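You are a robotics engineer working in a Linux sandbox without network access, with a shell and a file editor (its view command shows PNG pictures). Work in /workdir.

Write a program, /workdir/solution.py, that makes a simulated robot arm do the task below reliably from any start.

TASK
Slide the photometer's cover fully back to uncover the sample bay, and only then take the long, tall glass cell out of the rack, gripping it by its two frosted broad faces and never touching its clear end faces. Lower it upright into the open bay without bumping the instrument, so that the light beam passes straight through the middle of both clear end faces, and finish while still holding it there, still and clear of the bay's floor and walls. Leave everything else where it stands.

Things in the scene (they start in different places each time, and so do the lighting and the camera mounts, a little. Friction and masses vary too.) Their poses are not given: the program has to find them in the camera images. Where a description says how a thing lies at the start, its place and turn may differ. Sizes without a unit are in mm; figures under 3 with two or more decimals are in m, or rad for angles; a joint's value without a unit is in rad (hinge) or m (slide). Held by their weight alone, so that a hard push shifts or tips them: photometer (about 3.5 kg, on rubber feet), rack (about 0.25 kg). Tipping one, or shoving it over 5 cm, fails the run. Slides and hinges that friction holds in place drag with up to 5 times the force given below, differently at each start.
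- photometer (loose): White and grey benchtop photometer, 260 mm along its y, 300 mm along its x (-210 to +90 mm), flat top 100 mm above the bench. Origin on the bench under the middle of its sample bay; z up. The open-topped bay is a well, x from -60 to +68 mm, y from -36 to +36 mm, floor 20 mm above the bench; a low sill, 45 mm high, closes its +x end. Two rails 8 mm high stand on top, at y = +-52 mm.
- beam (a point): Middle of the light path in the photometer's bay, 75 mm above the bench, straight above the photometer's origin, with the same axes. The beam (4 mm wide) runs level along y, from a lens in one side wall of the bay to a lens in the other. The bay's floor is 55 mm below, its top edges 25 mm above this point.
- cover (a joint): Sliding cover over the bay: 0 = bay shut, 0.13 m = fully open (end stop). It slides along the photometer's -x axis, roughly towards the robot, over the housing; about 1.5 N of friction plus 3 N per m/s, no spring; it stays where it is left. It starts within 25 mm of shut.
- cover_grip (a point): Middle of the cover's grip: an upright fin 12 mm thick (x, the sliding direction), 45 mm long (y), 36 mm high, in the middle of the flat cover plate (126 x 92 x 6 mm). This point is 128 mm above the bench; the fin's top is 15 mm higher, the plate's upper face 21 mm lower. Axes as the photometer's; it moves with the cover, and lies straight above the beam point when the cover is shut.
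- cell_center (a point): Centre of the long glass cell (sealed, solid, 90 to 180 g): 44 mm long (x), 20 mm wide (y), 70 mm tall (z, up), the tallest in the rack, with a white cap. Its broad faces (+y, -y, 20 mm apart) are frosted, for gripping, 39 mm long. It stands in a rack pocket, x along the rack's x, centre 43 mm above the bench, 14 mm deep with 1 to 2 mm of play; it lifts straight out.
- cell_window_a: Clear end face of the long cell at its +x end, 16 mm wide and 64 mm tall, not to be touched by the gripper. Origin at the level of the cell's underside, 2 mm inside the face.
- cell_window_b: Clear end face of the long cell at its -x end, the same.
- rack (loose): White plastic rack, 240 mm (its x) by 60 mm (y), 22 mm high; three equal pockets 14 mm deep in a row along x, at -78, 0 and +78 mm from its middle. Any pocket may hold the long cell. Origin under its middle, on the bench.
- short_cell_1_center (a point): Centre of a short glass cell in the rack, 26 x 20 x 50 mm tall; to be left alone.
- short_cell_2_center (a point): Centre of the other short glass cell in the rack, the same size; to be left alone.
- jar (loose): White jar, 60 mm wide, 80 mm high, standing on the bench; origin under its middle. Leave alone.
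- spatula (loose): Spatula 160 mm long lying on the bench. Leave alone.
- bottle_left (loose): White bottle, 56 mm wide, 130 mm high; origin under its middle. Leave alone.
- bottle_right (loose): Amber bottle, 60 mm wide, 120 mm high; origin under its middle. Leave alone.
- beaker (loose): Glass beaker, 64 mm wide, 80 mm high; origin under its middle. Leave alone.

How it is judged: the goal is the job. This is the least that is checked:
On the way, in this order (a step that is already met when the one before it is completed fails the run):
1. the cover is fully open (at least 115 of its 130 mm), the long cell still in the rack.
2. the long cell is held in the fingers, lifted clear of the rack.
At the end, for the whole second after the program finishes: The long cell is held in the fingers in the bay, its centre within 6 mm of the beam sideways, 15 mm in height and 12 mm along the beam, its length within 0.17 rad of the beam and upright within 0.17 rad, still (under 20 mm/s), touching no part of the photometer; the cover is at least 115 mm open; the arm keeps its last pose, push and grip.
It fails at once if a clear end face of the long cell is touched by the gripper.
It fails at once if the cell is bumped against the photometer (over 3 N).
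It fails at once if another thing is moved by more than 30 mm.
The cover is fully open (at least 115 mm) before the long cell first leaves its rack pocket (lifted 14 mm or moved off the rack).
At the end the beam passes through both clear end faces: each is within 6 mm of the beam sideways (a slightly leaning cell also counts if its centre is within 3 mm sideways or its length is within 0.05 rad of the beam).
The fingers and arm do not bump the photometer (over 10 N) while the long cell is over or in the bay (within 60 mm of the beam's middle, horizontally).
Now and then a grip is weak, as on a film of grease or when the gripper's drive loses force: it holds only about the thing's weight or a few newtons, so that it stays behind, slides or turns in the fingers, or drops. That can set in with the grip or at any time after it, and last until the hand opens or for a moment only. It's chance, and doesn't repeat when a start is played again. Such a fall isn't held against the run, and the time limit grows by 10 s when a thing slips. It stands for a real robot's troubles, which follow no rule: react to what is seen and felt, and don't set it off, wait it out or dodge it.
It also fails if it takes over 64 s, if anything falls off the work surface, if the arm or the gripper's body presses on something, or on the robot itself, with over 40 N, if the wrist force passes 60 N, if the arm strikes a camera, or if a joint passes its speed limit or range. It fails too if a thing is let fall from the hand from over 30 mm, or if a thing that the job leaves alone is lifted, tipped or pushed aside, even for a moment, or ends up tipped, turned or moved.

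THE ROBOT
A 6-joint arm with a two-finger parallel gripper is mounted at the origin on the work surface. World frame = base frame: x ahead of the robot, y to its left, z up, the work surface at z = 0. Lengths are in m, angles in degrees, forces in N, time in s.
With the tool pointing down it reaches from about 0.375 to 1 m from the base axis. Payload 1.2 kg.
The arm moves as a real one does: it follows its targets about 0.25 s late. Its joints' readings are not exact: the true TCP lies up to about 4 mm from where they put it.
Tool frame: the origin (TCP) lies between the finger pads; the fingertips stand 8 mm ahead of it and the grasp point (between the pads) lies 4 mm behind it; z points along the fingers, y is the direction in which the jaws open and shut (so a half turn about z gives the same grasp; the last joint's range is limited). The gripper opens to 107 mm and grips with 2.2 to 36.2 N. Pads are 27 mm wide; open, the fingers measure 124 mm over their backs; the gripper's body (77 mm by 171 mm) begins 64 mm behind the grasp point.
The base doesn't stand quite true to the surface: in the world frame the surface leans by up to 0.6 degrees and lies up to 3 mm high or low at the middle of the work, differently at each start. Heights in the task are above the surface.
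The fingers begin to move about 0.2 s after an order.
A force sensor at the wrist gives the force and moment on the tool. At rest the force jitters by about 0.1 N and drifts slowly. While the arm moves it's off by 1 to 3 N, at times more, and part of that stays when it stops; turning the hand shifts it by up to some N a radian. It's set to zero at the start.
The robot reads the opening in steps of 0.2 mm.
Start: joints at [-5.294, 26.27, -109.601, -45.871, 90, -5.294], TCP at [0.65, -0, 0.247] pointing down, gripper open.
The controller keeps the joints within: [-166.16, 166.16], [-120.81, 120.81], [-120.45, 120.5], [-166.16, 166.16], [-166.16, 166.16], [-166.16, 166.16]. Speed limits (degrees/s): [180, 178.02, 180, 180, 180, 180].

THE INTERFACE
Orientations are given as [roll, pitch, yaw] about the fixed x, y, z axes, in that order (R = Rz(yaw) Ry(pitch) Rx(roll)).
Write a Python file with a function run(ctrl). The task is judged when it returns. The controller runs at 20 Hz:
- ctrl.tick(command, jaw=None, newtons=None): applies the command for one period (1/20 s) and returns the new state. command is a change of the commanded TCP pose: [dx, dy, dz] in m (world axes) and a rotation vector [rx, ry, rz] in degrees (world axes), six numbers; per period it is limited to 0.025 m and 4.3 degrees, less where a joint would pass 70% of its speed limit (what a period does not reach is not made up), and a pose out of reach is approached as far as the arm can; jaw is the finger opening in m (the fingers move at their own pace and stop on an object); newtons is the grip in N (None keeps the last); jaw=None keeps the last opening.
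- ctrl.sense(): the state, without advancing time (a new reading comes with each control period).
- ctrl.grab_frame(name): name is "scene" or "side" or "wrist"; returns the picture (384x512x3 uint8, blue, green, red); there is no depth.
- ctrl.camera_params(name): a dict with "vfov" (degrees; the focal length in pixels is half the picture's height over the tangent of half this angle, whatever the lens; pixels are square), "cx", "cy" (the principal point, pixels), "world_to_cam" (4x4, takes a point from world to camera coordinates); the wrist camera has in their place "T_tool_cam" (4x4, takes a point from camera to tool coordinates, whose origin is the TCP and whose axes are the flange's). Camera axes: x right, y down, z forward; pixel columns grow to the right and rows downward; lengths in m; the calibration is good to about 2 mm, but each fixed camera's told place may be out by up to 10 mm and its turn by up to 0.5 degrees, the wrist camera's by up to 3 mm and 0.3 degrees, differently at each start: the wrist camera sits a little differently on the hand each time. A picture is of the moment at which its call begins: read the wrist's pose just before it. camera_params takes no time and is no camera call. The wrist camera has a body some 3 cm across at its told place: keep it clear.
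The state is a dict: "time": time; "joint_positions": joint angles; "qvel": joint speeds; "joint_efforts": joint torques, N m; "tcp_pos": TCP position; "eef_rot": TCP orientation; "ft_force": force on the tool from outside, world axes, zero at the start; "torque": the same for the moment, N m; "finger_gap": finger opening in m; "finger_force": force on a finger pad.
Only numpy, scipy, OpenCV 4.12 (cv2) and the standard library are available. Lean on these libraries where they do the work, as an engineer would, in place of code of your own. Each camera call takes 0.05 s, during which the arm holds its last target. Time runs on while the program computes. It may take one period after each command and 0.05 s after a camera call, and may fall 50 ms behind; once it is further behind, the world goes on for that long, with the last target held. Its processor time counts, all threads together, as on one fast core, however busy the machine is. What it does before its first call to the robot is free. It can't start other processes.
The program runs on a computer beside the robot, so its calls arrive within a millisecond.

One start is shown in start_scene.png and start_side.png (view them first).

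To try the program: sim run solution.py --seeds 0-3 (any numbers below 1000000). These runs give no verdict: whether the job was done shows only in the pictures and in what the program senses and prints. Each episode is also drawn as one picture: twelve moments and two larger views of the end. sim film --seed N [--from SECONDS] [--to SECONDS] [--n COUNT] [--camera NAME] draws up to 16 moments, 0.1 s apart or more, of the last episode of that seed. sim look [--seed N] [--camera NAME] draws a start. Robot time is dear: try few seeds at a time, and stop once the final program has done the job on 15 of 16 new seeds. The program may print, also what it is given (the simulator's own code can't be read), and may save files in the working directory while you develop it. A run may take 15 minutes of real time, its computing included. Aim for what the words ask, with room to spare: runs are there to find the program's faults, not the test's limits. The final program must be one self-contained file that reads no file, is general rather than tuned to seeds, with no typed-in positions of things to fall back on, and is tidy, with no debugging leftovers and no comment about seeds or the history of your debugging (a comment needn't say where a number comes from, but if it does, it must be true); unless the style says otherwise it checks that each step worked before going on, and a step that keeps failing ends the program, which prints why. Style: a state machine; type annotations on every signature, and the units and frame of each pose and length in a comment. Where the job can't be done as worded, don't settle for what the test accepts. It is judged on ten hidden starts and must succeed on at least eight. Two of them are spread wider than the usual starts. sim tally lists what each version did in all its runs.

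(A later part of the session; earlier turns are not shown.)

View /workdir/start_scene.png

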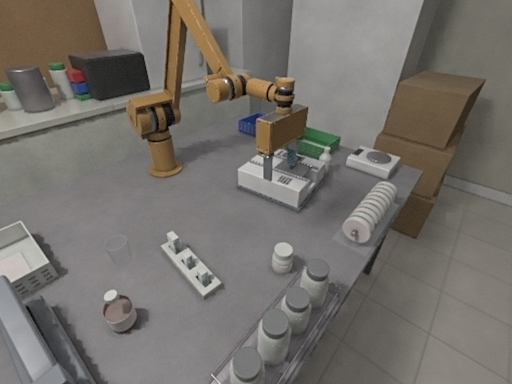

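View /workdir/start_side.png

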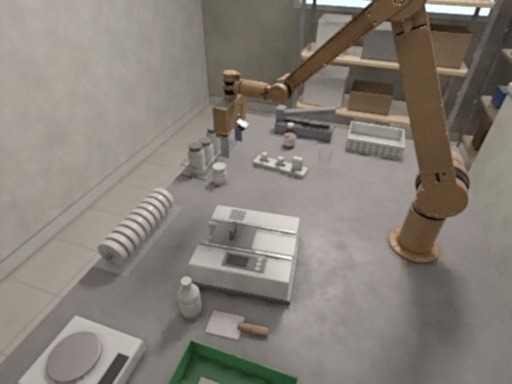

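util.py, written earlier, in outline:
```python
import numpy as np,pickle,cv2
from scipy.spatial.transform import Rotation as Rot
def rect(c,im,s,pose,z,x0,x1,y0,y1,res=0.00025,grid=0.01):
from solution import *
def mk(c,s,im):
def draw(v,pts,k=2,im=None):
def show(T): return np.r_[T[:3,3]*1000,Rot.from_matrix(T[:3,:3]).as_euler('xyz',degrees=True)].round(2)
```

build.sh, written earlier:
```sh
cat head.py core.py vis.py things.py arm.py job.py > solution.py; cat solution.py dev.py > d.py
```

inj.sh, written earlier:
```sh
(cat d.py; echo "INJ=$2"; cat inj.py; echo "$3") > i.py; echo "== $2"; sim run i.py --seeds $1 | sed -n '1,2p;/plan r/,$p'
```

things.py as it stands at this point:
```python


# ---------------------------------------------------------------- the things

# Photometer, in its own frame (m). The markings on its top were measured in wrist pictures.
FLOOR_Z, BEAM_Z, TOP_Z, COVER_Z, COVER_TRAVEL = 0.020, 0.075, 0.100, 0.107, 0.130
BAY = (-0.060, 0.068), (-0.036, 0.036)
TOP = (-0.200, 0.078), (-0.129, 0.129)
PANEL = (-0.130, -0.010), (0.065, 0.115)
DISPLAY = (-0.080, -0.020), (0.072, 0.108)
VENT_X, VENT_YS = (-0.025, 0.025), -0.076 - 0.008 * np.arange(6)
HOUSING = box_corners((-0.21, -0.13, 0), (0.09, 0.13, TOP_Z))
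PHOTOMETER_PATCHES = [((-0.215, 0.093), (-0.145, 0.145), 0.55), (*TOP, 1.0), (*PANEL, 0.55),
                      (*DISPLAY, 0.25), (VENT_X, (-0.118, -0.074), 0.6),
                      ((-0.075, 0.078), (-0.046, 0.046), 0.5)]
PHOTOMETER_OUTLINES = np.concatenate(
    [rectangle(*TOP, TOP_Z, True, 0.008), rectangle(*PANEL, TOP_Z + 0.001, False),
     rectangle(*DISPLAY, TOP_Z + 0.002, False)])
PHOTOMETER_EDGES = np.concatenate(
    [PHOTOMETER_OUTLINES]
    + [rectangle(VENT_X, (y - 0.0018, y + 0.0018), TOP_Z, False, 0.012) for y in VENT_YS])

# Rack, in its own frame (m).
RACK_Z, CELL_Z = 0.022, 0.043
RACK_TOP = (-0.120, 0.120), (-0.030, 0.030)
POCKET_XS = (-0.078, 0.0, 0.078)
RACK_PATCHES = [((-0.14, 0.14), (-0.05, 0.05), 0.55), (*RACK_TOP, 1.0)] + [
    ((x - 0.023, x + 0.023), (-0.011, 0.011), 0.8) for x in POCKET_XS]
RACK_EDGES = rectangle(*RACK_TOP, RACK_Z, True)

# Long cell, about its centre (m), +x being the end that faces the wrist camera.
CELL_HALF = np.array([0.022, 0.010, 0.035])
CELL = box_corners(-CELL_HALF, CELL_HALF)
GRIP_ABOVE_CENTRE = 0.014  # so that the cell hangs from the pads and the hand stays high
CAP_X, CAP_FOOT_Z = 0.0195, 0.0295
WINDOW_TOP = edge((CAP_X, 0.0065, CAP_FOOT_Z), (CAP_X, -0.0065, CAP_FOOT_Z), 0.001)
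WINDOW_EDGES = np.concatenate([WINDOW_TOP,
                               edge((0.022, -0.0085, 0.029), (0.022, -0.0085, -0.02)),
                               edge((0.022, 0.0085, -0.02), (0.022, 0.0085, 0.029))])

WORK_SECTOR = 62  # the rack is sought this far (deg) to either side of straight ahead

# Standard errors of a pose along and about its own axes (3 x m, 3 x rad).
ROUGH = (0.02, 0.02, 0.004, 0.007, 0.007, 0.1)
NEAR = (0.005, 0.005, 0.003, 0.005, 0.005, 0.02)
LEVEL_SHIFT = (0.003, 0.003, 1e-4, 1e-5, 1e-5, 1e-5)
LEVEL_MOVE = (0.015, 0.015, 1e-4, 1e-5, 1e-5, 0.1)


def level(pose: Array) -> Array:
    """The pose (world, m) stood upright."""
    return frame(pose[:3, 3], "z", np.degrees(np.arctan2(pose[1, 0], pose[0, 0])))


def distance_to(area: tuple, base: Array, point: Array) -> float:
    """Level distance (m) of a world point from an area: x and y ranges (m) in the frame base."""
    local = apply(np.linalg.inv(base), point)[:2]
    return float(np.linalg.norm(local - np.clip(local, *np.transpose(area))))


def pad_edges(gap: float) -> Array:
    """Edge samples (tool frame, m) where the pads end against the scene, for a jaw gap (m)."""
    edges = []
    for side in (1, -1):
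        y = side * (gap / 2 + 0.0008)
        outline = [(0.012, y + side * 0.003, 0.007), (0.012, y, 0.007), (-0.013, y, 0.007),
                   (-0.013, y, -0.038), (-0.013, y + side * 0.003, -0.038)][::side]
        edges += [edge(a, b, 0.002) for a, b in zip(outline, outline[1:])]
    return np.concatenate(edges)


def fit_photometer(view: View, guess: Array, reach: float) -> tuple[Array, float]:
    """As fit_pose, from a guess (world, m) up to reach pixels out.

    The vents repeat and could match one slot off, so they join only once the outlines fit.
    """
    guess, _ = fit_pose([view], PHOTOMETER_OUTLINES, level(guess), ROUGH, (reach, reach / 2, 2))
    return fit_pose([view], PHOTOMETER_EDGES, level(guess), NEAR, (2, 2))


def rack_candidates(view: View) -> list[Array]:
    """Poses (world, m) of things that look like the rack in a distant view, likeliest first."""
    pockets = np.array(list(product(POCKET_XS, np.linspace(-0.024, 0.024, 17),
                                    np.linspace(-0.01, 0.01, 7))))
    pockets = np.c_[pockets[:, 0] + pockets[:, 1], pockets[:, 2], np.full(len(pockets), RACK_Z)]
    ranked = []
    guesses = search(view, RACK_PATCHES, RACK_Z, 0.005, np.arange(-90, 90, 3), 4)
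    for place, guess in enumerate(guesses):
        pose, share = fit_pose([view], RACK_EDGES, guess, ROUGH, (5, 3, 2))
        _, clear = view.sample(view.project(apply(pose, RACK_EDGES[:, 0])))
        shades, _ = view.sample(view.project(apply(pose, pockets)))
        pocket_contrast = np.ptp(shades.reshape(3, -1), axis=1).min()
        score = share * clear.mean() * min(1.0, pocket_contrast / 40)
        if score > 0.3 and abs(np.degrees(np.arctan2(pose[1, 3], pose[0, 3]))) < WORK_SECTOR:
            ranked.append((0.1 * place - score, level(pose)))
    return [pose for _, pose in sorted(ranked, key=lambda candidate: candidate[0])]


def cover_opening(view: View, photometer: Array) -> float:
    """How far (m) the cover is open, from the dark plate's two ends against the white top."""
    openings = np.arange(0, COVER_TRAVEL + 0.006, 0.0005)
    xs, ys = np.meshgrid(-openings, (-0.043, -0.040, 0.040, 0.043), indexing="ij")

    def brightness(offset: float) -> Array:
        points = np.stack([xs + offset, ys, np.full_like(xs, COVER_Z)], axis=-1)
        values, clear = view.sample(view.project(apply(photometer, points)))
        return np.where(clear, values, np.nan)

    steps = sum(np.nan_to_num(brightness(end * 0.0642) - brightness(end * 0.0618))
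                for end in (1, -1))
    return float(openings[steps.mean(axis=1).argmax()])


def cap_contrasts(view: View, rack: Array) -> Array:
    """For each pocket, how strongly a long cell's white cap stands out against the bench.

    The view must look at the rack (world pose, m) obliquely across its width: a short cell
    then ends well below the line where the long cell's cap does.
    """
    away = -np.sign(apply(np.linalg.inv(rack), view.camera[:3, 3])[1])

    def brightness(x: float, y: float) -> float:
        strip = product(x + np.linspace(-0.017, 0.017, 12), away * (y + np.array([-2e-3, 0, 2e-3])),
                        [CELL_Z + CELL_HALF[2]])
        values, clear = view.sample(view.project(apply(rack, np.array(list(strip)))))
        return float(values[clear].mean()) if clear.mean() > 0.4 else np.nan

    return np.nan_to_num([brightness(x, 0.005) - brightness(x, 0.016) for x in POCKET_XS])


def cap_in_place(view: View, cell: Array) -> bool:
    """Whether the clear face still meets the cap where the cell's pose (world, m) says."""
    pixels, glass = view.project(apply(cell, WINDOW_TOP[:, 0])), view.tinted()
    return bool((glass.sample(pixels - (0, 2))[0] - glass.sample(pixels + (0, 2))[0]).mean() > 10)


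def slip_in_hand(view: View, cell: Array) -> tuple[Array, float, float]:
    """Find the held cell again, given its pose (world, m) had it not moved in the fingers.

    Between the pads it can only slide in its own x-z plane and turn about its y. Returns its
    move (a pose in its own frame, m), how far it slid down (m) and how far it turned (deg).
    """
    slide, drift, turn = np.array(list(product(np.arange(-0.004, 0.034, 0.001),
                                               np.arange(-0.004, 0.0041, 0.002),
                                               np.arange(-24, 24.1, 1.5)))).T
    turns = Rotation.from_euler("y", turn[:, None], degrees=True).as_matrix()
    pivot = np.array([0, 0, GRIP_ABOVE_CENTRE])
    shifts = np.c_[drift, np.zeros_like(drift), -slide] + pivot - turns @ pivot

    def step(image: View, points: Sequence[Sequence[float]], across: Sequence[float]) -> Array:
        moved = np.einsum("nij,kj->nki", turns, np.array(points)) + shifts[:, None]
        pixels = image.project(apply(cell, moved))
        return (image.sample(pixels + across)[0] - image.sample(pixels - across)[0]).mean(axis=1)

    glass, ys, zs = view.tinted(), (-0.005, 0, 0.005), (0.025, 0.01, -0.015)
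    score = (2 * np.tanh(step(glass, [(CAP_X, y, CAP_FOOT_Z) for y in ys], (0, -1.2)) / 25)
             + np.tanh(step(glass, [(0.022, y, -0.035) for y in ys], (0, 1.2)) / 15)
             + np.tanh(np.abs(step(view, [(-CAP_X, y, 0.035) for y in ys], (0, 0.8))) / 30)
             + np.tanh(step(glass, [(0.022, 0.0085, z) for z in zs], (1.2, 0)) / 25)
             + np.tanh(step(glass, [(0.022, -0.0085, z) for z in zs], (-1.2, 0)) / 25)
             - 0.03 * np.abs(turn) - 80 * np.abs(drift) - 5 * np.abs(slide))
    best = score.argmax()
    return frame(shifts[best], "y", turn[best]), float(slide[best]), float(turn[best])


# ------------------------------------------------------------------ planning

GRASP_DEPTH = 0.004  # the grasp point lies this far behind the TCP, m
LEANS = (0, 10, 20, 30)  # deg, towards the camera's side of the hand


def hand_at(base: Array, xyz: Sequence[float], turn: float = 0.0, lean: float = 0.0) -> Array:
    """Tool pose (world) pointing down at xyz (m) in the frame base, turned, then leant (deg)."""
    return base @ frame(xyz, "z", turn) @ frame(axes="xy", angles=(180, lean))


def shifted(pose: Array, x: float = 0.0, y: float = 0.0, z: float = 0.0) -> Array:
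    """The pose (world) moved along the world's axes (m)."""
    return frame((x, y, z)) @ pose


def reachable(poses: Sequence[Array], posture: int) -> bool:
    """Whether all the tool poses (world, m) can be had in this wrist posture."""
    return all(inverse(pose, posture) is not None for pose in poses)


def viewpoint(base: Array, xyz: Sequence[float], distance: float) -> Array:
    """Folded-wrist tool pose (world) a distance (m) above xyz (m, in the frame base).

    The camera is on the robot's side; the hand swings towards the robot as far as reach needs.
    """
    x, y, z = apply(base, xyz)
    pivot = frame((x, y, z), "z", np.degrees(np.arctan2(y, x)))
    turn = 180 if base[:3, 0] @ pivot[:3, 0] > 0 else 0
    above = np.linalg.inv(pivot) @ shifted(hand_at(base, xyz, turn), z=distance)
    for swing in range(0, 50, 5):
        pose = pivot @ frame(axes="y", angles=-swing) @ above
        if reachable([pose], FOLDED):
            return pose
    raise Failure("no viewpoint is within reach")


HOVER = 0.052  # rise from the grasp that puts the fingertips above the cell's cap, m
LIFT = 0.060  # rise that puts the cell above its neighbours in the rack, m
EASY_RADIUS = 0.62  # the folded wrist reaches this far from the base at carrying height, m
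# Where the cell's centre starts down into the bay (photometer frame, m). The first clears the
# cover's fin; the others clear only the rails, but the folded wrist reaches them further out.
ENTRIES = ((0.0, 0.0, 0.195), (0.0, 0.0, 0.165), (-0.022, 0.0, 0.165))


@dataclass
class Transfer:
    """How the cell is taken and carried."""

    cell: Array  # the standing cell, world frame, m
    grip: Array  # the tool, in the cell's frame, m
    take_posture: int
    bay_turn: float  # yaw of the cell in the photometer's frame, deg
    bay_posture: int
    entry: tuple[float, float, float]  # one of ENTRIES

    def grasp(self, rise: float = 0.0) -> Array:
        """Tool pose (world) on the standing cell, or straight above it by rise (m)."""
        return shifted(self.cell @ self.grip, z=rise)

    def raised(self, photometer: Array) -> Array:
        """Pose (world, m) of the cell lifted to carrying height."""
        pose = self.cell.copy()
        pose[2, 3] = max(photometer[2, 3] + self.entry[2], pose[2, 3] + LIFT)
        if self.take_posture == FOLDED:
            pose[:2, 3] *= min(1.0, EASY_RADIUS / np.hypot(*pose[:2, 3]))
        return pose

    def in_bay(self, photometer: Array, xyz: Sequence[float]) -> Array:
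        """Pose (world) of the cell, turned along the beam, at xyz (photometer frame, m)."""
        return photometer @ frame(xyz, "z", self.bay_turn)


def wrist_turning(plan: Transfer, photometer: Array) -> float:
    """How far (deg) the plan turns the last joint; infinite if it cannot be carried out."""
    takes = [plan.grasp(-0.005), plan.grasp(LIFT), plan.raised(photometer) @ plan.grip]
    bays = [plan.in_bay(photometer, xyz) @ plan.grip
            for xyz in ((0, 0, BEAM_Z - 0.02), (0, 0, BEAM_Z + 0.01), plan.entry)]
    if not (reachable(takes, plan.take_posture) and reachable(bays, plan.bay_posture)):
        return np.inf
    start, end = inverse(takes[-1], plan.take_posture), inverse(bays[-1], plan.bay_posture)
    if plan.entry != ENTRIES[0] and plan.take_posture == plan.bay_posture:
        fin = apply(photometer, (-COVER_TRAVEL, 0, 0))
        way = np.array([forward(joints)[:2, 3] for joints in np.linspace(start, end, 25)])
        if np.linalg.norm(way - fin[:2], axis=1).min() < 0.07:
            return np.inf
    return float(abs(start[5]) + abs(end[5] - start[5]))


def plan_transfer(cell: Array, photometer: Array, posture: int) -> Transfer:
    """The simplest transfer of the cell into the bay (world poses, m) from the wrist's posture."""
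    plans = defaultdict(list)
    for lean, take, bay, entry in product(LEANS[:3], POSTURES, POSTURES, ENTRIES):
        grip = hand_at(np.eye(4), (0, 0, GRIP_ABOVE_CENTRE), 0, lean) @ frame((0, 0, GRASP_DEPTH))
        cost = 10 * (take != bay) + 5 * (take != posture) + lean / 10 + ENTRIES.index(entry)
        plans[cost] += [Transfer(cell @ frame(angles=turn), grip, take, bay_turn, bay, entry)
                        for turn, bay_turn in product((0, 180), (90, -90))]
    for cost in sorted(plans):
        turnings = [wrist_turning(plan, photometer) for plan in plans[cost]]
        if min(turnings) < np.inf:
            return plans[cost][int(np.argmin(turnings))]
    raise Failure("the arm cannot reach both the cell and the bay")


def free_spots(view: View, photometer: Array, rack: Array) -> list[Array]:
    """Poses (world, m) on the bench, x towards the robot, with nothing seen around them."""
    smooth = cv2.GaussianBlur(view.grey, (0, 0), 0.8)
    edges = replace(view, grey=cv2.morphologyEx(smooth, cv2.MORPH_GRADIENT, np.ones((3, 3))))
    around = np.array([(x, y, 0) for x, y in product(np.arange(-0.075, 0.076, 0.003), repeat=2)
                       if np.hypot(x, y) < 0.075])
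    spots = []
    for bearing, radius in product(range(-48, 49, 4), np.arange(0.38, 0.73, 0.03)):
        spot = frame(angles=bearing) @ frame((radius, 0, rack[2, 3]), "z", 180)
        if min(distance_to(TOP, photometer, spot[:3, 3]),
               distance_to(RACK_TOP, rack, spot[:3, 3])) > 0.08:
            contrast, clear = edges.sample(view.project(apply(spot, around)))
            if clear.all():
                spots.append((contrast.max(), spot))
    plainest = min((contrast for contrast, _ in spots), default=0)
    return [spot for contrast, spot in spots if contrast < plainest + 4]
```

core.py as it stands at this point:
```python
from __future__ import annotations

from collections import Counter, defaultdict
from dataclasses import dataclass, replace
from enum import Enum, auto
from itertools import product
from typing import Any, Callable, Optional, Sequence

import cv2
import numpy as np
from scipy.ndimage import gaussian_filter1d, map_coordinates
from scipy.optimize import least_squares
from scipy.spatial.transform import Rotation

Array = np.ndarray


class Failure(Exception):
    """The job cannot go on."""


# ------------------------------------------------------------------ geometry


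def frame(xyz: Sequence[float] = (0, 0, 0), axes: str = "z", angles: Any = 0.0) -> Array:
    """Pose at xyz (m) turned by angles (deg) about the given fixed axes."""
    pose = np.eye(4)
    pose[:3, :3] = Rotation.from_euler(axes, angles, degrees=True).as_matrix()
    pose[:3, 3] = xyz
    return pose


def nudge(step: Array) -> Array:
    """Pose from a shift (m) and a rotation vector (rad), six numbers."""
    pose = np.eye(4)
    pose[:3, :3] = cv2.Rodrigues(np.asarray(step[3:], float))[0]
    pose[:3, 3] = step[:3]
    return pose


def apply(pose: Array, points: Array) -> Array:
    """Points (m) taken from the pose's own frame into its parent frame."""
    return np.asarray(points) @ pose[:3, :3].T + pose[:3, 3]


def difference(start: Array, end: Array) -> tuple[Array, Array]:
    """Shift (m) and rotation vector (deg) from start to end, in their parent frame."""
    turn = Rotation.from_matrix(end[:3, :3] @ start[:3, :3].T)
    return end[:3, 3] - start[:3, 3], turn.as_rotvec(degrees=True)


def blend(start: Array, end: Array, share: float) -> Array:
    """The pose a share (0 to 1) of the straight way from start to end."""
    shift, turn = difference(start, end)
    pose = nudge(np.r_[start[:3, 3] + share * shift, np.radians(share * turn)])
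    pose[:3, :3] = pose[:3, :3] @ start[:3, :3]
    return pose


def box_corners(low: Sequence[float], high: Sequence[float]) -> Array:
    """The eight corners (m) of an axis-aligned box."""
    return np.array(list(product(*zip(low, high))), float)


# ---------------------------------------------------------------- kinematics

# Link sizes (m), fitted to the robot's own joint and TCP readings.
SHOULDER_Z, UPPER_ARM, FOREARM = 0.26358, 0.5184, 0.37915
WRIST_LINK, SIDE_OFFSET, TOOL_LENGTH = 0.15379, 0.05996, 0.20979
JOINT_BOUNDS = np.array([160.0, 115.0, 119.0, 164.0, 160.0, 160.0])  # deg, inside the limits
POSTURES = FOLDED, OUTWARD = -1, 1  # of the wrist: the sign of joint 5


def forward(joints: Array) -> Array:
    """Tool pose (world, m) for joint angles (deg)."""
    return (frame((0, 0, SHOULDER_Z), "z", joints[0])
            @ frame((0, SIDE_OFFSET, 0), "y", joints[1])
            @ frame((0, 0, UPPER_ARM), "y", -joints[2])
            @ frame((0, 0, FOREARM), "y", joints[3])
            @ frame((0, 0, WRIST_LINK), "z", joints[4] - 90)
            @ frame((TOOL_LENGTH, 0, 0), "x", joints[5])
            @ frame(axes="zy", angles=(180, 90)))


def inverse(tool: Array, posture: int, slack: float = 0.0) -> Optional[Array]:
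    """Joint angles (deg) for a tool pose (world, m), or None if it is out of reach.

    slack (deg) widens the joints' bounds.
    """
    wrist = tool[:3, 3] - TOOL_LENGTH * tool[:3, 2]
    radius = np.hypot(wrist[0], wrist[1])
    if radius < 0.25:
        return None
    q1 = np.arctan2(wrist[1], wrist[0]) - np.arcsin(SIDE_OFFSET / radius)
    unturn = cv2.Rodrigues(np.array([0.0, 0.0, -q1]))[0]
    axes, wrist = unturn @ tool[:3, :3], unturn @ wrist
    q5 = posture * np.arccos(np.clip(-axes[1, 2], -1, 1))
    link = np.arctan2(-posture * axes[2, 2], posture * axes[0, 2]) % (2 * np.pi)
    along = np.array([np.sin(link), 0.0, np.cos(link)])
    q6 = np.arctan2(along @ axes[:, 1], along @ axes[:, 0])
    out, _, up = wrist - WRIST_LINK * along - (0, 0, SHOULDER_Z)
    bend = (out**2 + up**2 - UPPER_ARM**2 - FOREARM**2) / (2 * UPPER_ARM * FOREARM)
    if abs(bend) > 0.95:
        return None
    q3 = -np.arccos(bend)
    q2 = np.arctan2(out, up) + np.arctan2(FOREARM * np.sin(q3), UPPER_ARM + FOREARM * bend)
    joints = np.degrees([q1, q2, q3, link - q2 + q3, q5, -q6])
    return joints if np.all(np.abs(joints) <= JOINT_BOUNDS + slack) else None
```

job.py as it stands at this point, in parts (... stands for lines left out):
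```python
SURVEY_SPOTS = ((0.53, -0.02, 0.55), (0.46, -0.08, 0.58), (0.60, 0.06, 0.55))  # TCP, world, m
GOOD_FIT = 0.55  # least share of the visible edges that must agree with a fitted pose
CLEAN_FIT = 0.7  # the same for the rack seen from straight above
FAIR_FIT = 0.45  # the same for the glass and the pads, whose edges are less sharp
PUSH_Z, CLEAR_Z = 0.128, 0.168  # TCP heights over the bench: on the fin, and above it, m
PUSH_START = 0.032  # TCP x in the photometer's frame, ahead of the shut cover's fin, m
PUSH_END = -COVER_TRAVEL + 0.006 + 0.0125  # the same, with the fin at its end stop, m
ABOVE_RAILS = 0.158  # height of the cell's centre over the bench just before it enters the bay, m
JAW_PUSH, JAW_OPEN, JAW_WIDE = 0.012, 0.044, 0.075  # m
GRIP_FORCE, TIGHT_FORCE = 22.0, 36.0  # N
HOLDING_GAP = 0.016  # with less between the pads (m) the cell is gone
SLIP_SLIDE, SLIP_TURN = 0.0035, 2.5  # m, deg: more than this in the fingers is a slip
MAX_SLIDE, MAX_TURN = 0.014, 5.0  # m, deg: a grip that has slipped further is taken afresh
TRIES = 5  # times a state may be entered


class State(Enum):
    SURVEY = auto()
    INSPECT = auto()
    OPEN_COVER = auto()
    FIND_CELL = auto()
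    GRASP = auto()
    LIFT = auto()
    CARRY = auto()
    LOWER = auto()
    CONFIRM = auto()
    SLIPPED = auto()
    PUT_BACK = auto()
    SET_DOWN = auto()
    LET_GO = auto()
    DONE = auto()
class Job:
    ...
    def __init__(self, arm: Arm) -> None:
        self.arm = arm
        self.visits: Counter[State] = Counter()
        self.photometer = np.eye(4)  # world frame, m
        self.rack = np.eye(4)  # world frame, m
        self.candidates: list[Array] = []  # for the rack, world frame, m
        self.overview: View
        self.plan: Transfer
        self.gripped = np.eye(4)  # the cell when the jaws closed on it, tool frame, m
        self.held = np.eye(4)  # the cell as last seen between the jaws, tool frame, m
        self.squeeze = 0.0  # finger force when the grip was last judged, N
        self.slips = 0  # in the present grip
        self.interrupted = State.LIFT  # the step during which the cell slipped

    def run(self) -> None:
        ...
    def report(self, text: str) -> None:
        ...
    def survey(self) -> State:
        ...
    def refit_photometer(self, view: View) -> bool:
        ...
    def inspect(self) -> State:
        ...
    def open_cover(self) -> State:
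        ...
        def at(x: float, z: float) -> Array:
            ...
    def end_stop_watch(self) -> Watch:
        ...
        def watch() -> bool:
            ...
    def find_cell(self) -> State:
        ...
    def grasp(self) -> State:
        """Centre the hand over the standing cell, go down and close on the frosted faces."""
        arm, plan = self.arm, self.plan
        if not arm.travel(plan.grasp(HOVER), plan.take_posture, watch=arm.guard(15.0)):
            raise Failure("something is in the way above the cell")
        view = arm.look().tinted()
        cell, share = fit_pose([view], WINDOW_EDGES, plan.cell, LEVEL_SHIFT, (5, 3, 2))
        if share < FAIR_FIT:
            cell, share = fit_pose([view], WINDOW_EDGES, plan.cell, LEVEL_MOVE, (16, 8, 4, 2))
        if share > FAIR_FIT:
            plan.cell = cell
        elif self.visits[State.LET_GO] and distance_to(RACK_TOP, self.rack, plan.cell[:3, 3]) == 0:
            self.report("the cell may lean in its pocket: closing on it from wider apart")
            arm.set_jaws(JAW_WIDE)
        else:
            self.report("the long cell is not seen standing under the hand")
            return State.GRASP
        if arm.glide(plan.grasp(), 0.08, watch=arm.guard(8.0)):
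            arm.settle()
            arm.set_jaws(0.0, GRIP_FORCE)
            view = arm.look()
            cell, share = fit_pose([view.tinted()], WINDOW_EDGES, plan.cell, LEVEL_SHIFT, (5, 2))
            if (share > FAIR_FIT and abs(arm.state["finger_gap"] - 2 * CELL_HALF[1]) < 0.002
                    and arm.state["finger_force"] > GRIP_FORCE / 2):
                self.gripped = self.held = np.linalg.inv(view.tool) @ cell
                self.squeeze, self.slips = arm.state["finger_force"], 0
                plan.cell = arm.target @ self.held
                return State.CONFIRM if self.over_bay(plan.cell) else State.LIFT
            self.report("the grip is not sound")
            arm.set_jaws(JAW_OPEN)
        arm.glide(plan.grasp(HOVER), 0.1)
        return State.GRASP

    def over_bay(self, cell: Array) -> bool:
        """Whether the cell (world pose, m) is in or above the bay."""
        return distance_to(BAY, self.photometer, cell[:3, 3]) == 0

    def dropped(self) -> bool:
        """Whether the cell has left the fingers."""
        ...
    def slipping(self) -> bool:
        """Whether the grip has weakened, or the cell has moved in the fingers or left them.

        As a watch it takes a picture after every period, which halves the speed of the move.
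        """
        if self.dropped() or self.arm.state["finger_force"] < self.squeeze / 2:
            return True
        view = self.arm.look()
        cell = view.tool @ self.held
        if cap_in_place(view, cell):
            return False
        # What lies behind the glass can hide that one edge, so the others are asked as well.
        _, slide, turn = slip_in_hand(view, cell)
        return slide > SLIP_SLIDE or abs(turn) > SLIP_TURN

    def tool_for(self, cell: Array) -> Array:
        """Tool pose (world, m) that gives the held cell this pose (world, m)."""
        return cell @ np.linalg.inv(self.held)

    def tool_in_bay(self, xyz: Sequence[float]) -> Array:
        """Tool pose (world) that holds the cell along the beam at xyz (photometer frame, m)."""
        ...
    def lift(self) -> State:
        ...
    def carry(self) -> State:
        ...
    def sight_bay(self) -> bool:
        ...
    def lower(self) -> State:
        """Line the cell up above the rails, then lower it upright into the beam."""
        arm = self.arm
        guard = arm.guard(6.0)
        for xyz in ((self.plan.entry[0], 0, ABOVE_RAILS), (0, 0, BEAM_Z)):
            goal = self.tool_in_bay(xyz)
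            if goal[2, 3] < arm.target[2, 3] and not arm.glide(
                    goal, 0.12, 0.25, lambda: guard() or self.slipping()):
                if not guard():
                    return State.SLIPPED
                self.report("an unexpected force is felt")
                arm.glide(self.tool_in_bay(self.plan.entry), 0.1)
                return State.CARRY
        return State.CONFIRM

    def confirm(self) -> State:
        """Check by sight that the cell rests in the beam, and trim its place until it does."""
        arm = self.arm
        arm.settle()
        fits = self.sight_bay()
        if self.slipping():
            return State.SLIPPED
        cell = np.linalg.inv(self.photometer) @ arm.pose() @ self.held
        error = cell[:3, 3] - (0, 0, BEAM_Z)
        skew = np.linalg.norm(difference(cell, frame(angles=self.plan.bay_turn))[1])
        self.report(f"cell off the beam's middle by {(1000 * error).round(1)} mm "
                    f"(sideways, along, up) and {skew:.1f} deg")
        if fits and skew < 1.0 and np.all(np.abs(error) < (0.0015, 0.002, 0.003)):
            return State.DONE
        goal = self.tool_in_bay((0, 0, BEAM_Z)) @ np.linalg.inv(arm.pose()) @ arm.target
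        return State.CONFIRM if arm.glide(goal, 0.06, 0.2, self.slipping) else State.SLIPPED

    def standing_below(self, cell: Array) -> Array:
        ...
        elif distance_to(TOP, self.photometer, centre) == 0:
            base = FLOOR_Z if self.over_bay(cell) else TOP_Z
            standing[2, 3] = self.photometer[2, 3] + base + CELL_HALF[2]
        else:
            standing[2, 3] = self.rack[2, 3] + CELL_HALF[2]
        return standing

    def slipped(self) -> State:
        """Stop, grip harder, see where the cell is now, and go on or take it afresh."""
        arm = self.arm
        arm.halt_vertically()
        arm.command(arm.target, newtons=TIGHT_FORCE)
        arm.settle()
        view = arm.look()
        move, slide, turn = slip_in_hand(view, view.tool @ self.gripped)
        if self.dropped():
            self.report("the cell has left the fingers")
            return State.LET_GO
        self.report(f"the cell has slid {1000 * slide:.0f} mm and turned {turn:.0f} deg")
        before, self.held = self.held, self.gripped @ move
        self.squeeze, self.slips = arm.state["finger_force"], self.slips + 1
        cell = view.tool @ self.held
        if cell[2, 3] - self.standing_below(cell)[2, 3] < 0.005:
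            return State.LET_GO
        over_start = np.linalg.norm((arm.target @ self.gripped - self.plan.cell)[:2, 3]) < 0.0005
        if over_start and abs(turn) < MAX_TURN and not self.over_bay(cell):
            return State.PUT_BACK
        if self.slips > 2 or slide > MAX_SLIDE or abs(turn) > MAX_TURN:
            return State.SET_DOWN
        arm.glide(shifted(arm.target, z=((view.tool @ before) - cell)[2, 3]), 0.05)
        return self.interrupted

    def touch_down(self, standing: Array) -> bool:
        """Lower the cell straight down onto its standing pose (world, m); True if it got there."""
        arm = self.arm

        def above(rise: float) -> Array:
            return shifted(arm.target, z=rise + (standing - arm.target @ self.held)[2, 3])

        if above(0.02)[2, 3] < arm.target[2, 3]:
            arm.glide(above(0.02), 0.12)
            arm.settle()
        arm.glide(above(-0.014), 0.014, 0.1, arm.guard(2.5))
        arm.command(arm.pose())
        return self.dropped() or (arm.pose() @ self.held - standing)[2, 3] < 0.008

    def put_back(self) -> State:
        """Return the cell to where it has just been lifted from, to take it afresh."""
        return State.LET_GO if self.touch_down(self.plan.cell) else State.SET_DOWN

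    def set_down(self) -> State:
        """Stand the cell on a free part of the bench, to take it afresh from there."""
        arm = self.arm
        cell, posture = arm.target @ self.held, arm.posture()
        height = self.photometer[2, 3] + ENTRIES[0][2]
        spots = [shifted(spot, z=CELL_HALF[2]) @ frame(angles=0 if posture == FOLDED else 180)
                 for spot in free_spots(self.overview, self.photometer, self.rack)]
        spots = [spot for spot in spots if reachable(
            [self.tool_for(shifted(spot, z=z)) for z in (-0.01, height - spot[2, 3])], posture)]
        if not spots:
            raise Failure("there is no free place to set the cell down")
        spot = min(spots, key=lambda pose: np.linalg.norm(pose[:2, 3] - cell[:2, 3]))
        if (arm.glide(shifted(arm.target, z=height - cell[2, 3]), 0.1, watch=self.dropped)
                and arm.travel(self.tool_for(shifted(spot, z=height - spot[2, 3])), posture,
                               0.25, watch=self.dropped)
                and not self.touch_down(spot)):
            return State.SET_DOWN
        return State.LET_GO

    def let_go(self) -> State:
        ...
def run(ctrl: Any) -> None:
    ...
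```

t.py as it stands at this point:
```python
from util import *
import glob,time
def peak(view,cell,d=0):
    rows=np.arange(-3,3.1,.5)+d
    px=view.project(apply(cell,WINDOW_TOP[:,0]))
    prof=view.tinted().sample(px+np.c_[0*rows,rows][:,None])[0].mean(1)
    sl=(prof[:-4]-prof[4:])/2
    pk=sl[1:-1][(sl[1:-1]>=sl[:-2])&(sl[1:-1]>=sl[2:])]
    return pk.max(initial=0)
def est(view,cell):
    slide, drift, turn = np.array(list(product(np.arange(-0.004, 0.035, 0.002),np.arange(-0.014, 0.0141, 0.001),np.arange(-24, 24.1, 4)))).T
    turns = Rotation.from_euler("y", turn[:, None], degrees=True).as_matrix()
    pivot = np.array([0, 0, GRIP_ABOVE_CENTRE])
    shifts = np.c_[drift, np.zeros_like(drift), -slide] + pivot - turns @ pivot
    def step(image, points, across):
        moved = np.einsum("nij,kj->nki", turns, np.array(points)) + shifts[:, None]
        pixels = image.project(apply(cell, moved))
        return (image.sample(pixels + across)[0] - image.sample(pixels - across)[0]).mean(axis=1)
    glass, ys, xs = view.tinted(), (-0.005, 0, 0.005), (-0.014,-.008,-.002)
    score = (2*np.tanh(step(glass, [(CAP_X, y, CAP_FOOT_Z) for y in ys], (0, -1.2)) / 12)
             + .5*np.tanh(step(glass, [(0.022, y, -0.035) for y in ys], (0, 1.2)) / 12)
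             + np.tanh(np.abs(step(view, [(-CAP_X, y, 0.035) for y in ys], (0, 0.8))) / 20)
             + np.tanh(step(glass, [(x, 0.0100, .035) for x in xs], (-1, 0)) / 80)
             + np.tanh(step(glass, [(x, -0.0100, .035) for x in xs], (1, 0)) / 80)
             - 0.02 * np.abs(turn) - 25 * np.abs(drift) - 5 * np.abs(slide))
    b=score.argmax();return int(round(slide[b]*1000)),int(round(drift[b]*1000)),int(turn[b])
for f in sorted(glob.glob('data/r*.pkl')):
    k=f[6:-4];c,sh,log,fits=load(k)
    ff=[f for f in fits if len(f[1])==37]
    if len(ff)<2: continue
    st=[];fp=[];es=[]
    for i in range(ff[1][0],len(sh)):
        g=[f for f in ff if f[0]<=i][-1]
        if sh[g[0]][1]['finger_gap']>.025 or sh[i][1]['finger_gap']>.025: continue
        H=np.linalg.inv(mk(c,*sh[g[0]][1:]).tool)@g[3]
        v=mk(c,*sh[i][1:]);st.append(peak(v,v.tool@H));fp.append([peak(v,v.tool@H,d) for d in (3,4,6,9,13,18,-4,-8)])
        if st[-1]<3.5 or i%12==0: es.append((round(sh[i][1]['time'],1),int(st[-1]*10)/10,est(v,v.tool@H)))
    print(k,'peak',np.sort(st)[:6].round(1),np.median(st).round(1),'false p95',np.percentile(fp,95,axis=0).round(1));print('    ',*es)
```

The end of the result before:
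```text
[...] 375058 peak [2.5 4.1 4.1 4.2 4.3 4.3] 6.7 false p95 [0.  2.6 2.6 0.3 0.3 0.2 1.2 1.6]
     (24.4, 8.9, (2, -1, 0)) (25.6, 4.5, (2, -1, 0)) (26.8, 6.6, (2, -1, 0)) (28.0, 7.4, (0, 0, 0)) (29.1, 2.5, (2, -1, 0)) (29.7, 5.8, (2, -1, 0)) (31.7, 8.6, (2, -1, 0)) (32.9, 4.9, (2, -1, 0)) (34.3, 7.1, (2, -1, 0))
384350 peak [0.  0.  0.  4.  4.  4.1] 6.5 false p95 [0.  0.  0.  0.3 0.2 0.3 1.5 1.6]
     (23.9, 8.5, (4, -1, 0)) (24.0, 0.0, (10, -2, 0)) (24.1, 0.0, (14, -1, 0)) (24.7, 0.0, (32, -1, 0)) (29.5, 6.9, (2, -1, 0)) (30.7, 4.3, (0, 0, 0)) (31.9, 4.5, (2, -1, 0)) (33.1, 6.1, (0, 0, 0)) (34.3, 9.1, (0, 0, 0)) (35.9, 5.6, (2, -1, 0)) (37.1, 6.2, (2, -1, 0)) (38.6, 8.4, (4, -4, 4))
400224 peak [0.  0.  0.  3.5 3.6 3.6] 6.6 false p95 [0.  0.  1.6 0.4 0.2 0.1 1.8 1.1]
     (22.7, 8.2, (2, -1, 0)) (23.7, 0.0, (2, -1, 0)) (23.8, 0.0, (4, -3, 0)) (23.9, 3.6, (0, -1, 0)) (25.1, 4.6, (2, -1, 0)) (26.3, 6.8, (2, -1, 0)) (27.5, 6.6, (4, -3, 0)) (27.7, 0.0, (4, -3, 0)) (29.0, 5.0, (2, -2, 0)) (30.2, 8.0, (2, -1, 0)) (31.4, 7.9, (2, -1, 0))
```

```bash
cd /workdir; python3 - <<'E'
s=open('things.py').read()
a=s.index("def cap_in_place");b=s.index("# ------------------------------------------------------------------ planning")
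s=s[:a]+'''def cap_in_place(view: View, cell: Array) -> bool:
    """Whether the clear face meets the cap within 2 pixels of where the pose (world, m) says."""
    rows = np.arange(-3.5, 3.6, 0.5)
    pixels = view.project(apply(cell, WINDOW_TOP[:, 0])) + np.c_[0 * rows, rows][:, None]
    blueness = view.tinted().sample(pixels)[0].mean(axis=1)
    return len(find_peaks(blueness[:-4] - blueness[4:], height=3.0)[0]) > 0


def find_standing(view: View, guess: Array) -> Optional[Array]:
    """Pose (world, m) of the long cell standing near the guess, seen from above one end."""
    tries = [(0.0, LEVEL_SHIFT, (5, 3, 2))] + [(x, LEVEL_MOVE, (12, 6, 2)) for x in (0, 0.015, -0.015)]
    for x, spread, reaches in tries:
        cell, share = fit_pose([view.tinted()], WINDOW_EDGES, guess @ frame((x, 0, 0)), spread, reaches)
        if share > FAIR_FIT and cap_in_place(view, cell):
            return cell
    return None


'''+s[b:]
s=s.replace("# Standard errors of a pose","""# Least share of the visible edges that must agree with a fitted pose.
CLEAN_FIT = 0.7  # the rack from straight above
GOOD_FIT = 0.55  # the photometer
FAIR_FIT = 0.45  # the glass and the pads, whose edges are less sharp

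# Standard errors of a pose""")
open('things.py','w').write(s)
s=open('core.py').read().replace("from scipy.spatial","from scipy.signal import find_peaks\nfrom scipy.spatial");open('core.py','w').write(s)

s=open('job.py').read()
import re
for n in ("GOOD_FIT","CLEAN_FIT","FAIR_FIT","SLIP_SLIDE, SLIP_TURN","MAX_SLIDE, MAX_TURN"): s=re.sub(rf"^{n} = .*\n","",s,flags=re.M)
s=s.replace("TRIES = 5","POCKET_DEPTH = 0.014  # m\nMAX_SLIDE = 0.036  # a cell that has slid further (m) is no longer between the pads\nTRIES = 5")
a=s.index("        self.gripped = np.eye");b=s.index("        self.interrupted = State.LIFT")
s=s[:a]+'''        self.held = np.eye(4)  # the cell when the jaws closed on it, tool frame, m
        self.squeeze = 0.0  # finger force when the grip was last judged, N
        self.misses = 0  # pictures in a row that did not show the held cell in its place
'''+s[b:]
a=s.index("        view = arm.look().tinted()");b=s.index("    def over_bay")
s=s[:a]+'''        cell = find_standing(arm.look(), plan.cell)
        if cell is not None:
            plan.cell = cell
        elif self.visits[State.LET_GO] and distance_to(RACK_TOP, self.rack, plan.cell[:3, 3]) == 0:
            self.report("the cell may lean in its pocket: closing on it from wider apart")
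            arm.set_jaws(JAW_WIDE)
        else:
            self.report("the long cell is not seen standing under the hand")
            return State.GRASP
        if arm.glide(plan.grasp(), 0.08, watch=arm.guard(8.0)):
            arm.settle()
            arm.set_jaws(0.0, GRIP_FORCE)
            view = arm.look()
            cell = find_standing(view, plan.cell)
            self.squeeze = arm.state["finger_force"]
            if (cell is not None and self.squeeze > GRIP_FORCE / 2
                    and abs(arm.state["finger_gap"] - 2 * CELL_HALF[1]) < 0.002):
                self.held = np.linalg.inv(view.tool) @ cell
                self.misses = 0
                plan.cell = arm.target @ self.held
                return State.CONFIRM if self.over_bay(plan.cell) else State.LIFT
            self.report("the grip is not sound")
            arm.set_jaws(JAW_OPEN)
        arm.glide(plan.grasp(HOVER), 0.1)
        return State.GRASP

'''+s[b:]
a=s.index("        cell = view.tool @ self.held\n        if cap_in_place");b=s.index("    def tool_for")
s=s[:a]+'''        # An edge passing behind the glass can spoil a picture or two.
        self.misses = 0 if cap_in_place(view, view.tool @ self.held) else self.misses + 1
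        return self.misses > 2

'''+s[b:]
s=s.replace('''        if self.slipping():
            return State.SLIPPED
        cell = np''','''        if self.slipping() or self.misses:
            return State.SLIPPED
        cell = np''')
s=s.replace('''        return State.CONFIRM if arm.glide(goal, 0.06, 0.2, self.slipping) else State.SLIPPED
''','''        guard = arm.guard(6.0)
        trimmed = arm.glide(goal, 0.06, 0.2, lambda: guard() or self.slipping())
        return State.CONFIRM if trimmed else State.SLIPPED
''')
a=s.index("    def slipped");b=s.index("    def set_down")
s=s[:a]+'''    def slipped(self) -> State:
        """Stop, grip harder and look: a cell that has moved in the fingers is taken afresh."""
        arm, plan = self.arm, self.plan
        arm.halt_vertically()
        arm.command(arm.target, newtons=TIGHT_FORCE)
        arm.settle()
        view = arm.look()
        if self.dropped():
            self.report("the cell has left the fingers")
            return State.LET_GO
        self.squeeze, self.misses = arm.state["finger_force"], 0
        moved = not cap_in_place(view, view.tool @ self.held)
        weak = self.squeeze < GRIP_FORCE / 2
        self.report(f"the cell has {'moved' if moved else 'not moved'}, grip {self.squeeze:.0f} N")
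        lifted = (arm.target @ self.held - plan.cell)[:3, 3]
        if (moved or weak) and np.hypot(*lifted[:2]) < 0.0005 and not self.over_bay(plan.cell):
            if moved and cap_in_place(view, plan.cell):
                return State.LET_GO
            if not moved or lifted[2] < POCKET_DEPTH:
                return State.PUT_BACK
        return State.SET_DOWN if moved else self.interrupted

    def touch_down(self, standing: Array, slide: float) -> None:
        """Lower the cell by feel onto its standing pose (world, m); it may have slid so far (m)."""
        arm = self.arm

        def above(rise: float) -> Array:
            return shifted(arm.target, z=rise + (standing - arm.target @ self.held)[2, 3])

        if above(slide + 0.008)[2, 3] < arm.target[2, 3]:
            arm.glide(above(slide + 0.008), 0.12)
            arm.settle()
        arm.glide(above(-0.008), 0.015, 0.1, arm.guard(2.5))
        arm.halt_vertically()

    def put_back(self) -> State:
        """Return the cell to where it has just been lifted from."""
        self.touch_down(self.plan.cell, 0.008)
        return State.LET_GO

'''+s[b:]
s=s.replace('''                               0.25, watch=self.dropped)
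                and not self.touch_down(spot)):
            return State.SET_DOWN
''','''                               0.25, watch=self.dropped)):
            self.touch_down(spot, MAX_SLIDE)
''').replace("        height = self.photometer[2, 3] + ENTRIES[0][2]\n","        height = self.photometer[2, 3] + self.plan.entry[2] + MAX_SLIDE / 2\n")
open('job.py','w').write(s)
s=open('dev.py').read()
a=s.index("_ws=slip");b=s.index("SH=[]")
s=s[:a]+'''_ws=cap_in_place;WS=[]
def cap_in_place(*a):
    r=_ws(*a)
    if not r: WS.append(round(SH[-1][1]['time'],2))
    return r
'''+s[b:].replace("'est'","'miss'");open('dev.py','w').write(s)
E
sh build.sh; cat > t.py <<'E'
from util import *
import glob,solution
D=[]
for f in sorted(glob.glob('data/r*.pkl')):
    k=f[6:-4];c,sh,log,fits=load(k)
    ff=[f for f in fits if len(f[1])==37]
    v=mk(c,*sh[0][1:]);Pp=[f for f in fits if len(f[1])==348][0][3];rk=[f for f in fits if len(f[1])==150 and f[3][0,3]>.3];K=max(rk,key=lambda f:f[4])[3]
    D.append((k,v.without([apply(Pp,HOUSING)]),K))
    if len(ff)<2: continue
    ms=[]
    for i in range(ff[1][0],len(sh)):
        g=[f for f in ff if f[0]<=i][-1]
        if sh[g[0]][1]['finger_gap']>.025 or sh[i][1]['finger_gap']>.025: continue
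        H=np.linalg.inv(mk(c,*sh[g[0]][1:]).tool)@g[3];v=mk(c,*sh[i][1:])
        if not cap_in_place(v,v.tool@H): ms.append(round(sh[i][1]['time'],1))
    print(k,ms)
for pk,bx,by in ((.8,.14,.05),(.9,.14,.05),(1,.14,.05),(.9,.16,.06),(.8,.16,.06),(1,.16,.06)):
    pat=[((-bx,bx),(-by,by),.55),(*RACK_TOP,1.)]+[((x-.023,x+.023),(-.011,.011),pk) for x in POCKET_XS]
    r=[]
    for k,w,K in D:
        d=[np.linalg.norm((g-K)[:2,3]) for g in search(w,pat,RACK_Z,.005,np.arange(-90,90,3),4)];r.append(int(np.argmin(d)) if min(d)<.015 else 9)
    print(pk,bx,by,*r)
E
python3 t.py
```

```text
Traceback (most recent call last):
  File "/workdir/t.py", line 7, in <module>
    v=mk(c,*sh[0][1:]);Pp=[f for f in fits if len(f[1])==348][0][3];rk=[f for f in fits if len(f[1])==150 and f[3][0,3]>.3];K=max(rk,key=lambda f:f[4])[3]
                                                                                                                              ~~~^^^^^^^^^^^^^^^^^^^^^^
ValueError: max() iterable argument is empty
```

```bash
cd /workdir; sed -i 's/K=max(rk,key=lambda f:f\[4\])\[3\]/K=max(rk,key=lambda f:f[4])[3] if rk else rack_candidates(v.without([apply(Pp,HOUSING)]))[0]/' t.py; python3 t.py
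```

```text
345604 []
350357 []
359342 [31.2, 31.4, 32.0, 32.0, 32.1, 32.2, 32.3, 32.4, 32.5, 33.0, 33.1]
359444 []
369978 []
371863 []
372419 []
375058 []
384350 [24.0, 24.1, 24.7]
400224 []
0.8 0.14 0.05 0 0 0 0 1 0 0 0 0 0 0 0 0 0 0 9 0 0 0 0 0 0 0 0 0 0 0 0 0
0.9 0.14 0.05 0 0 0 0 2 0 0 1 0 0 0 0 0 0 0 9 0 0 0 0 0 0 0 0 0 0 0 0 0
1 0.14 0.05 0 0 0 0 2 0 0 9 0 0 0 0 0 0 0 9 0 0 0 0 0 0 0 0 0 0 0 0 0
0.9 0.16 0.06 0 0 0 0 3 0 0 9 0 0 0 0 1 0 0 9 0 0 0 0 0 0 0 0 0 0 0 0 0
0.8 0.16 0.06 0 0 0 0 3 0 0 2 0 0 0 0 0 0 0 9 0 0 0 0 0 0 0 0 0 0 0 0 0
1 0.16 0.06 0 0 0 0 9 0 0 9 0 0 0 0 1 0 0 9 0 0 0 0 0 0 0 0 0 0 0 0 0
```

```bash
cd /workdir; sed -i 's/for pk,bx,by in (.*/for pk,bx,by in ((.7,.14,.05),(.6,.14,.05),(.7,.135,.042),(.6,.135,.042),(.7,.15,.042)):/; s/    if len(ff)<2: continue/    continue/' t.py; cat >> t.py <<'E'
k,w,K=D[15];print(k,show(K),[show(g)[[0,1,5]] for g in search(w,pat,RACK_Z,.005,np.arange(-90,90,3),4)])
E
python3 t.py
```

```text
0.7 0.14 0.05 0 0 0 0 0 0 0 0 0 0 0 0 0 0 0 9 0 0 0 0 0 0 0 0 0 0 0 0 0
0.6 0.14 0.05 0 0 0 0 0 0 0 0 0 0 0 0 0 0 0 9 0 0 0 0 0 0 0 0 0 0 0 0 0
0.7 0.135 0.042 0 0 0 0 0 0 0 0 0 0 0 0 0 0 0 0 0 0 0 0 0 0 0 0 0 0 0 0 0
0.6 0.135 0.042 0 0 0 0 0 0 0 0 0 0 0 0 0 0 0 0 0 0 0 0 0 0 0 0 0 0 0 0 0
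0.7 0.15 0.042 0 0 0 0 0 0 0 0 0 0 0 0 0 0 0 9 0 0 0 0 0 0 0 0 0 0 0 0 0
359444 [ 611.74 -357.57    2.32   -0.07    0.3   -11.97] [array([ 685.61, -380.05,  -15.  ]), array([ 109.49, -142.46,  -72.  ]), array([482.9 , 386.92, -12.  ]), array([ 429.93, -565.34,   24.  ])]
```

```bash
cd /workdir; sed -i 's/\[((-0.14, 0.14), (-0.05, 0.05), 0.55)/[((-0.135, 0.135), (-0.042, 0.042), 0.55)/; s/(-0.011, 0.011), 0.8)/(-0.011, 0.011), 0.65)/' things.py; sh build.sh; sh inj.sh 12 "('CONFIRM',0.0,4)"; sh inj.sh 13 "('LOWER',1.6,2)"; sh inj.sh 1 "('X',0,0)" "ENTRIES=ENTRIES[:1]"; sh inj.sh 14 "('LOWER',2.2,999)"
```

```text
== ('CONFIRM',0.0,4)
seed 12: ran (49.61 s, 0.56 s of it while the program computed)
  peaks (forces smoothed over 0.04 s; joint_speed as a share of its limit): {'wrist_N': 12.34, 'joint_speed': 0.28}
            plan r 0.565 0.562 lean 0.0 -1 -1 -90 (0.0, 0.0, 0.195)
     18.3 s  GRASP
            fit 37 [ 501.8 -254.4   44.4 -174.7] d [ 1.8 -0.9 -0. ] 0.95
            fit 37 [ 501.5 -254.5   44.4 -174.7] d [ 0.3  0.1 -0. ] 1.0
     21.9 s  LIFT
     23.8 s  SLIPPED
     23.9 s  the cell has not moved, grip 36 N
     23.9 s  LIFT
     25.5 s  CARRY
     25.6 s  SLIPPED
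     25.9 s  the cell has moved, grip 36 N
     25.9 s  SET_DOWN
     33.3 s  LET_GO
            plan r 0.44 0.562 lean 0.0 -1 -1 -90 (0.0, 0.0, 0.195)
     35.2 s  GRASP
            fit 37 [ 422.3 -121.6   36.4  163.8] d [ 0.1  0.3 -0. ] 1.0
            fit 37 [ 422.1 -121.8   36.4  163.8] d [ 0.1  0.2 -0. ] 1.0
     37.9 s  LIFT
     40.9 s  CARRY
            fit 348 [542.7 150.4  -2.  -10.3] d [ 0.5  1.2 -0.6] 0.76
     44.6 s  LOWER
     47.5 s  CONFIRM
       INJECT 47.5417
            fit 348 [541.7 150.7  -0.6 -10.5] d [-1.1  0.1  1.4] 0.88
     47.9 s  cell off the beam's middle by [ 0.7 -0.1  0.1] mm (sideways, along, up) and 0.2 deg
     47.9 s  done: the cell is held in the beam
    data 359342 miss [25.44, 25.54, 25.64, 25.89]
seed 12 drawn, picture: /workdir/pics/film_42_12.png
1 run
== ('LOWER',1.6,2)
seed 13: ran (36.24 s, 0.59 s of it while the program computed)
  peaks (forces smoothed over 0.04 s; joint_speed as a share of its limit): {'wrist_N': 3.93, 'joint_speed': 0.31}
            plan r 0.659 0.62 lean 0.0 -1 -1 -90 (0.0, 0.0, 0.195)
     19.0 s  GRASP
            fit 37 [ 654.2  -82.4   40.6 -168.4] d [0.1 0.9 0. ] 0.84
            fit 37 [ 654.3  -82.8   40.6 -168.4] d [-0.   0.4 -0. ] 0.92
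     22.5 s  LIFT
     25.5 s  CARRY
            fit 348 [600.7 152.9  -2.7  -7.3] d [-0.3 -0.3 -0.1] 0.75
     28.5 s  LOWER
       INJECT 30.1083
     30.5 s  SLIPPED
     30.7 s  the cell has left the fingers
     30.7 s  LET_GO
     31.9 s  GRASP
            fit 37 [600.4 153.   52.3 -97.3] d [0. 0. 0.] 0.0
            fit 37 [600.4 153.   52.3 -97.3] d [0. 0. 0.] 0.0
            fit 37 [598.5 138.1  52.3 -97.3] d [0. 0. 0.] 0.0
            fit 37 [602.3 167.9  52.3 -97.3] d [-0.  0.  0.] 0.0
     32.9 s  the long cell is not seen standing under the hand
     32.9 s  GRASP
            fit 37 [600.4 153.   52.3 -97.3] d [0. 0. 0.] 0.0
            fit 37 [600.4 153.   52.3 -97.3] d [0. 0. 0.] 0.0
            fit 37 [598.6 139.1  52.3 -97.5] d [-1.  0.  0.] 0.16
            fit 37 [602.3 167.9  52.3 -97.3] d [-0.  0.  0.] 0.0
     33.5 s  the long cell is not seen standing under the hand
     33.5 s  GRASP
            fit 37 [600.4 153.   52.3 -97.3] d [0. 0. 0.] 0.0
            fit 37 [600.4 153.   52.3 -97.3] d [0. 0. 0.] 0.0
            fit 37 [598.6 139.   52.3 -97.3] d [-0.9 -0.   0. ] 0.16
            fit 37 [602.3 167.9  52.3 -97.3] d [-0.  0.  0.] 0.0
     34.1 s  the long cell is not seen standing under the hand
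     34.1 s  GRASP
            fit 37 [600.4 153.   52.3 -97.3] d [0. 0. 0.] 0.0
            fit 37 [600.4 153.   52.3 -97.3] d [0. 0. 0.] 0.0
            fit 37 [598.6 139.1  52.3 -97.3] d [-0.9 -0.   0. ] 0.05
            fit 37 [602.3 167.9  52.3 -97.3] d [-0.  0.  0.] 0.0
     34.7 s  the long cell is not seen standing under the hand
     34.7 s  stopped: step GRASP keeps failing
    data 345604 miss []
seed 13 drawn, picture: /workdir/pics/film_43_13.png
1 run
== ('X',0,0)
seed 1: ran (35.57 s, 0.47 s of it while the program computed)
  peaks (forces smoothed over 0.04 s; joint_speed as a share of its limit): {'wrist_N': 10.96, 'joint_speed': 0.27}
            plan r 0.444 0.695 lean 0.0 -1 1 90 (0.0, 0.0, 0.195)
     19.6 s  GRASP
            fit 37 [ 406.9 -174.1   42.9 -170.6] d [ 0.8 -1.   0. ] 0.76
            fit 37 [ 406.8 -174.2   42.9 -170.6] d [0.1 0.1 0. ] 0.73
     23.1 s  LIFT
     25.9 s  CARRY
            fit 348 [678.  140.3  -2.4  16. ] d [-3.  -2.3  2.2] 0.87
     30.9 s  LOWER
     33.6 s  CONFIRM
            fit 348 [678.7 140.6  -0.9  16.1] d [0.7 0.1 1.5] 0.81
     34.0 s  cell off the beam's middle by [-0.6 -0.  -1. ] mm (sideways, along, up) and 0.1 deg
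     34.0 s  done: the cell is held in the beam
    data 372419 miss []
seed 1 drawn, picture: /workdir/pics/film_44_1.png
1 run
== ('LOWER',2.2,999)
seed 14: ran (48.73 s, 0.83 s of it while the program computed)
  peaks (forces smoothed over 0.04 s; joint_speed as a share of its limit): {'wrist_N': 10.31, 'joint_speed': 0.32}
            plan r 0.653 0.529 lean 0.0 -1 -1 -90 (0.0, 0.0, 0.195)
     19.7 s  GRASP
            fit 37 [ 632.6 -157.    41.3 -162.9] d [ 0.9 -1.4  0. ] 0.97
            fit 37 [ 632.7 -157.4   41.3 -162.9] d [-0.   0.4 -0. ] 0.89
     23.1 s  LIFT
     26.1 s  CARRY
            fit 348 [520.8  99.2  -4.1  13.2] d [ 1.2  0.  -0.5] 0.75
     29.5 s  LOWER
       INJECT 31.8333
     32.2 s  SLIPPED
     32.4 s  the cell has moved, grip 0 N
     32.4 s  SET_DOWN
     42.4 s  LET_GO
            plan r 0.44 0.53 lean 0.0 -1 -1 90 (0.0, 0.0, 0.195)
     44.5 s  GRASP
            fit 37 [ 413.2 -150.4   33.3  160. ] d [-0.  0.  0.] 0.0
            fit 37 [ 413.2 -150.4   33.3  160. ] d [-0.  0.  0.] 0.0
            fit 37 [ 399.1 -145.2   33.3  160. ] d [ 0. -0.  0.] 0.0
            fit 37 [ 427.3 -155.5   33.3  160. ] d [ 0. -0.  0.] 0.0
     45.0 s  the long cell is not seen standing under the hand
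     45.0 s  GRASP
            fit 37 [ 413.2 -150.4   33.3  160. ] d [-0.  0.  0.] 0.0
            fit 37 [ 413.2 -150.4   33.3  160. ] d [-0.  0.  0.] 0.0
            fit 37 [ 399.1 -145.2   33.3  160. ] d [ 0. -0.  0.] 0.0
            fit 37 [ 427.3 -155.5   33.3  160. ] d [ 0. -0.  0.] 0.0
     45.6 s  the long cell is not seen standing under the hand
     45.6 s  GRASP
            fit 37 [ 413.2 -150.4   33.3  160. ] d [-0.  0.  0.] 0.0
            fit 37 [ 413.2 -150.4   33.3  160. ] d [-0.  0.  0.] 0.0
            fit 37 [ 399.1 -145.2   33.3  160. ] d [ 0. -0.  0.] 0.0
            fit 37 [ 427.3 -155.5   33.3  160. ] d [ 0. -0.  0.] 0.0
     46.2 s  the long cell is not seen standing under the hand
     46.2 s  GRASP
            fit 37 [ 413.2 -150.4   33.3  160. ] d [-0.  0.  0.] 0.0
            fit 37 [ 413.2 -150.4   33.3  160. ] d [-0.  0.  0.] 0.0
            fit 37 [ 399.1 -145.2   33.3  160. ] d [ 0. -0.  0.] 0.0
            fit 37 [ 427.3 -155.5   33.3  160. ] d [ 0. -0.  0.] 0.0
     46.8 s  the long cell is not seen standing under the hand
     46.8 s  stopped: step GRASP keeps failing
    data 381298 miss [32.38]
seed 14 drawn, picture: /workdir/pics/film_45_14.png
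1 run
```

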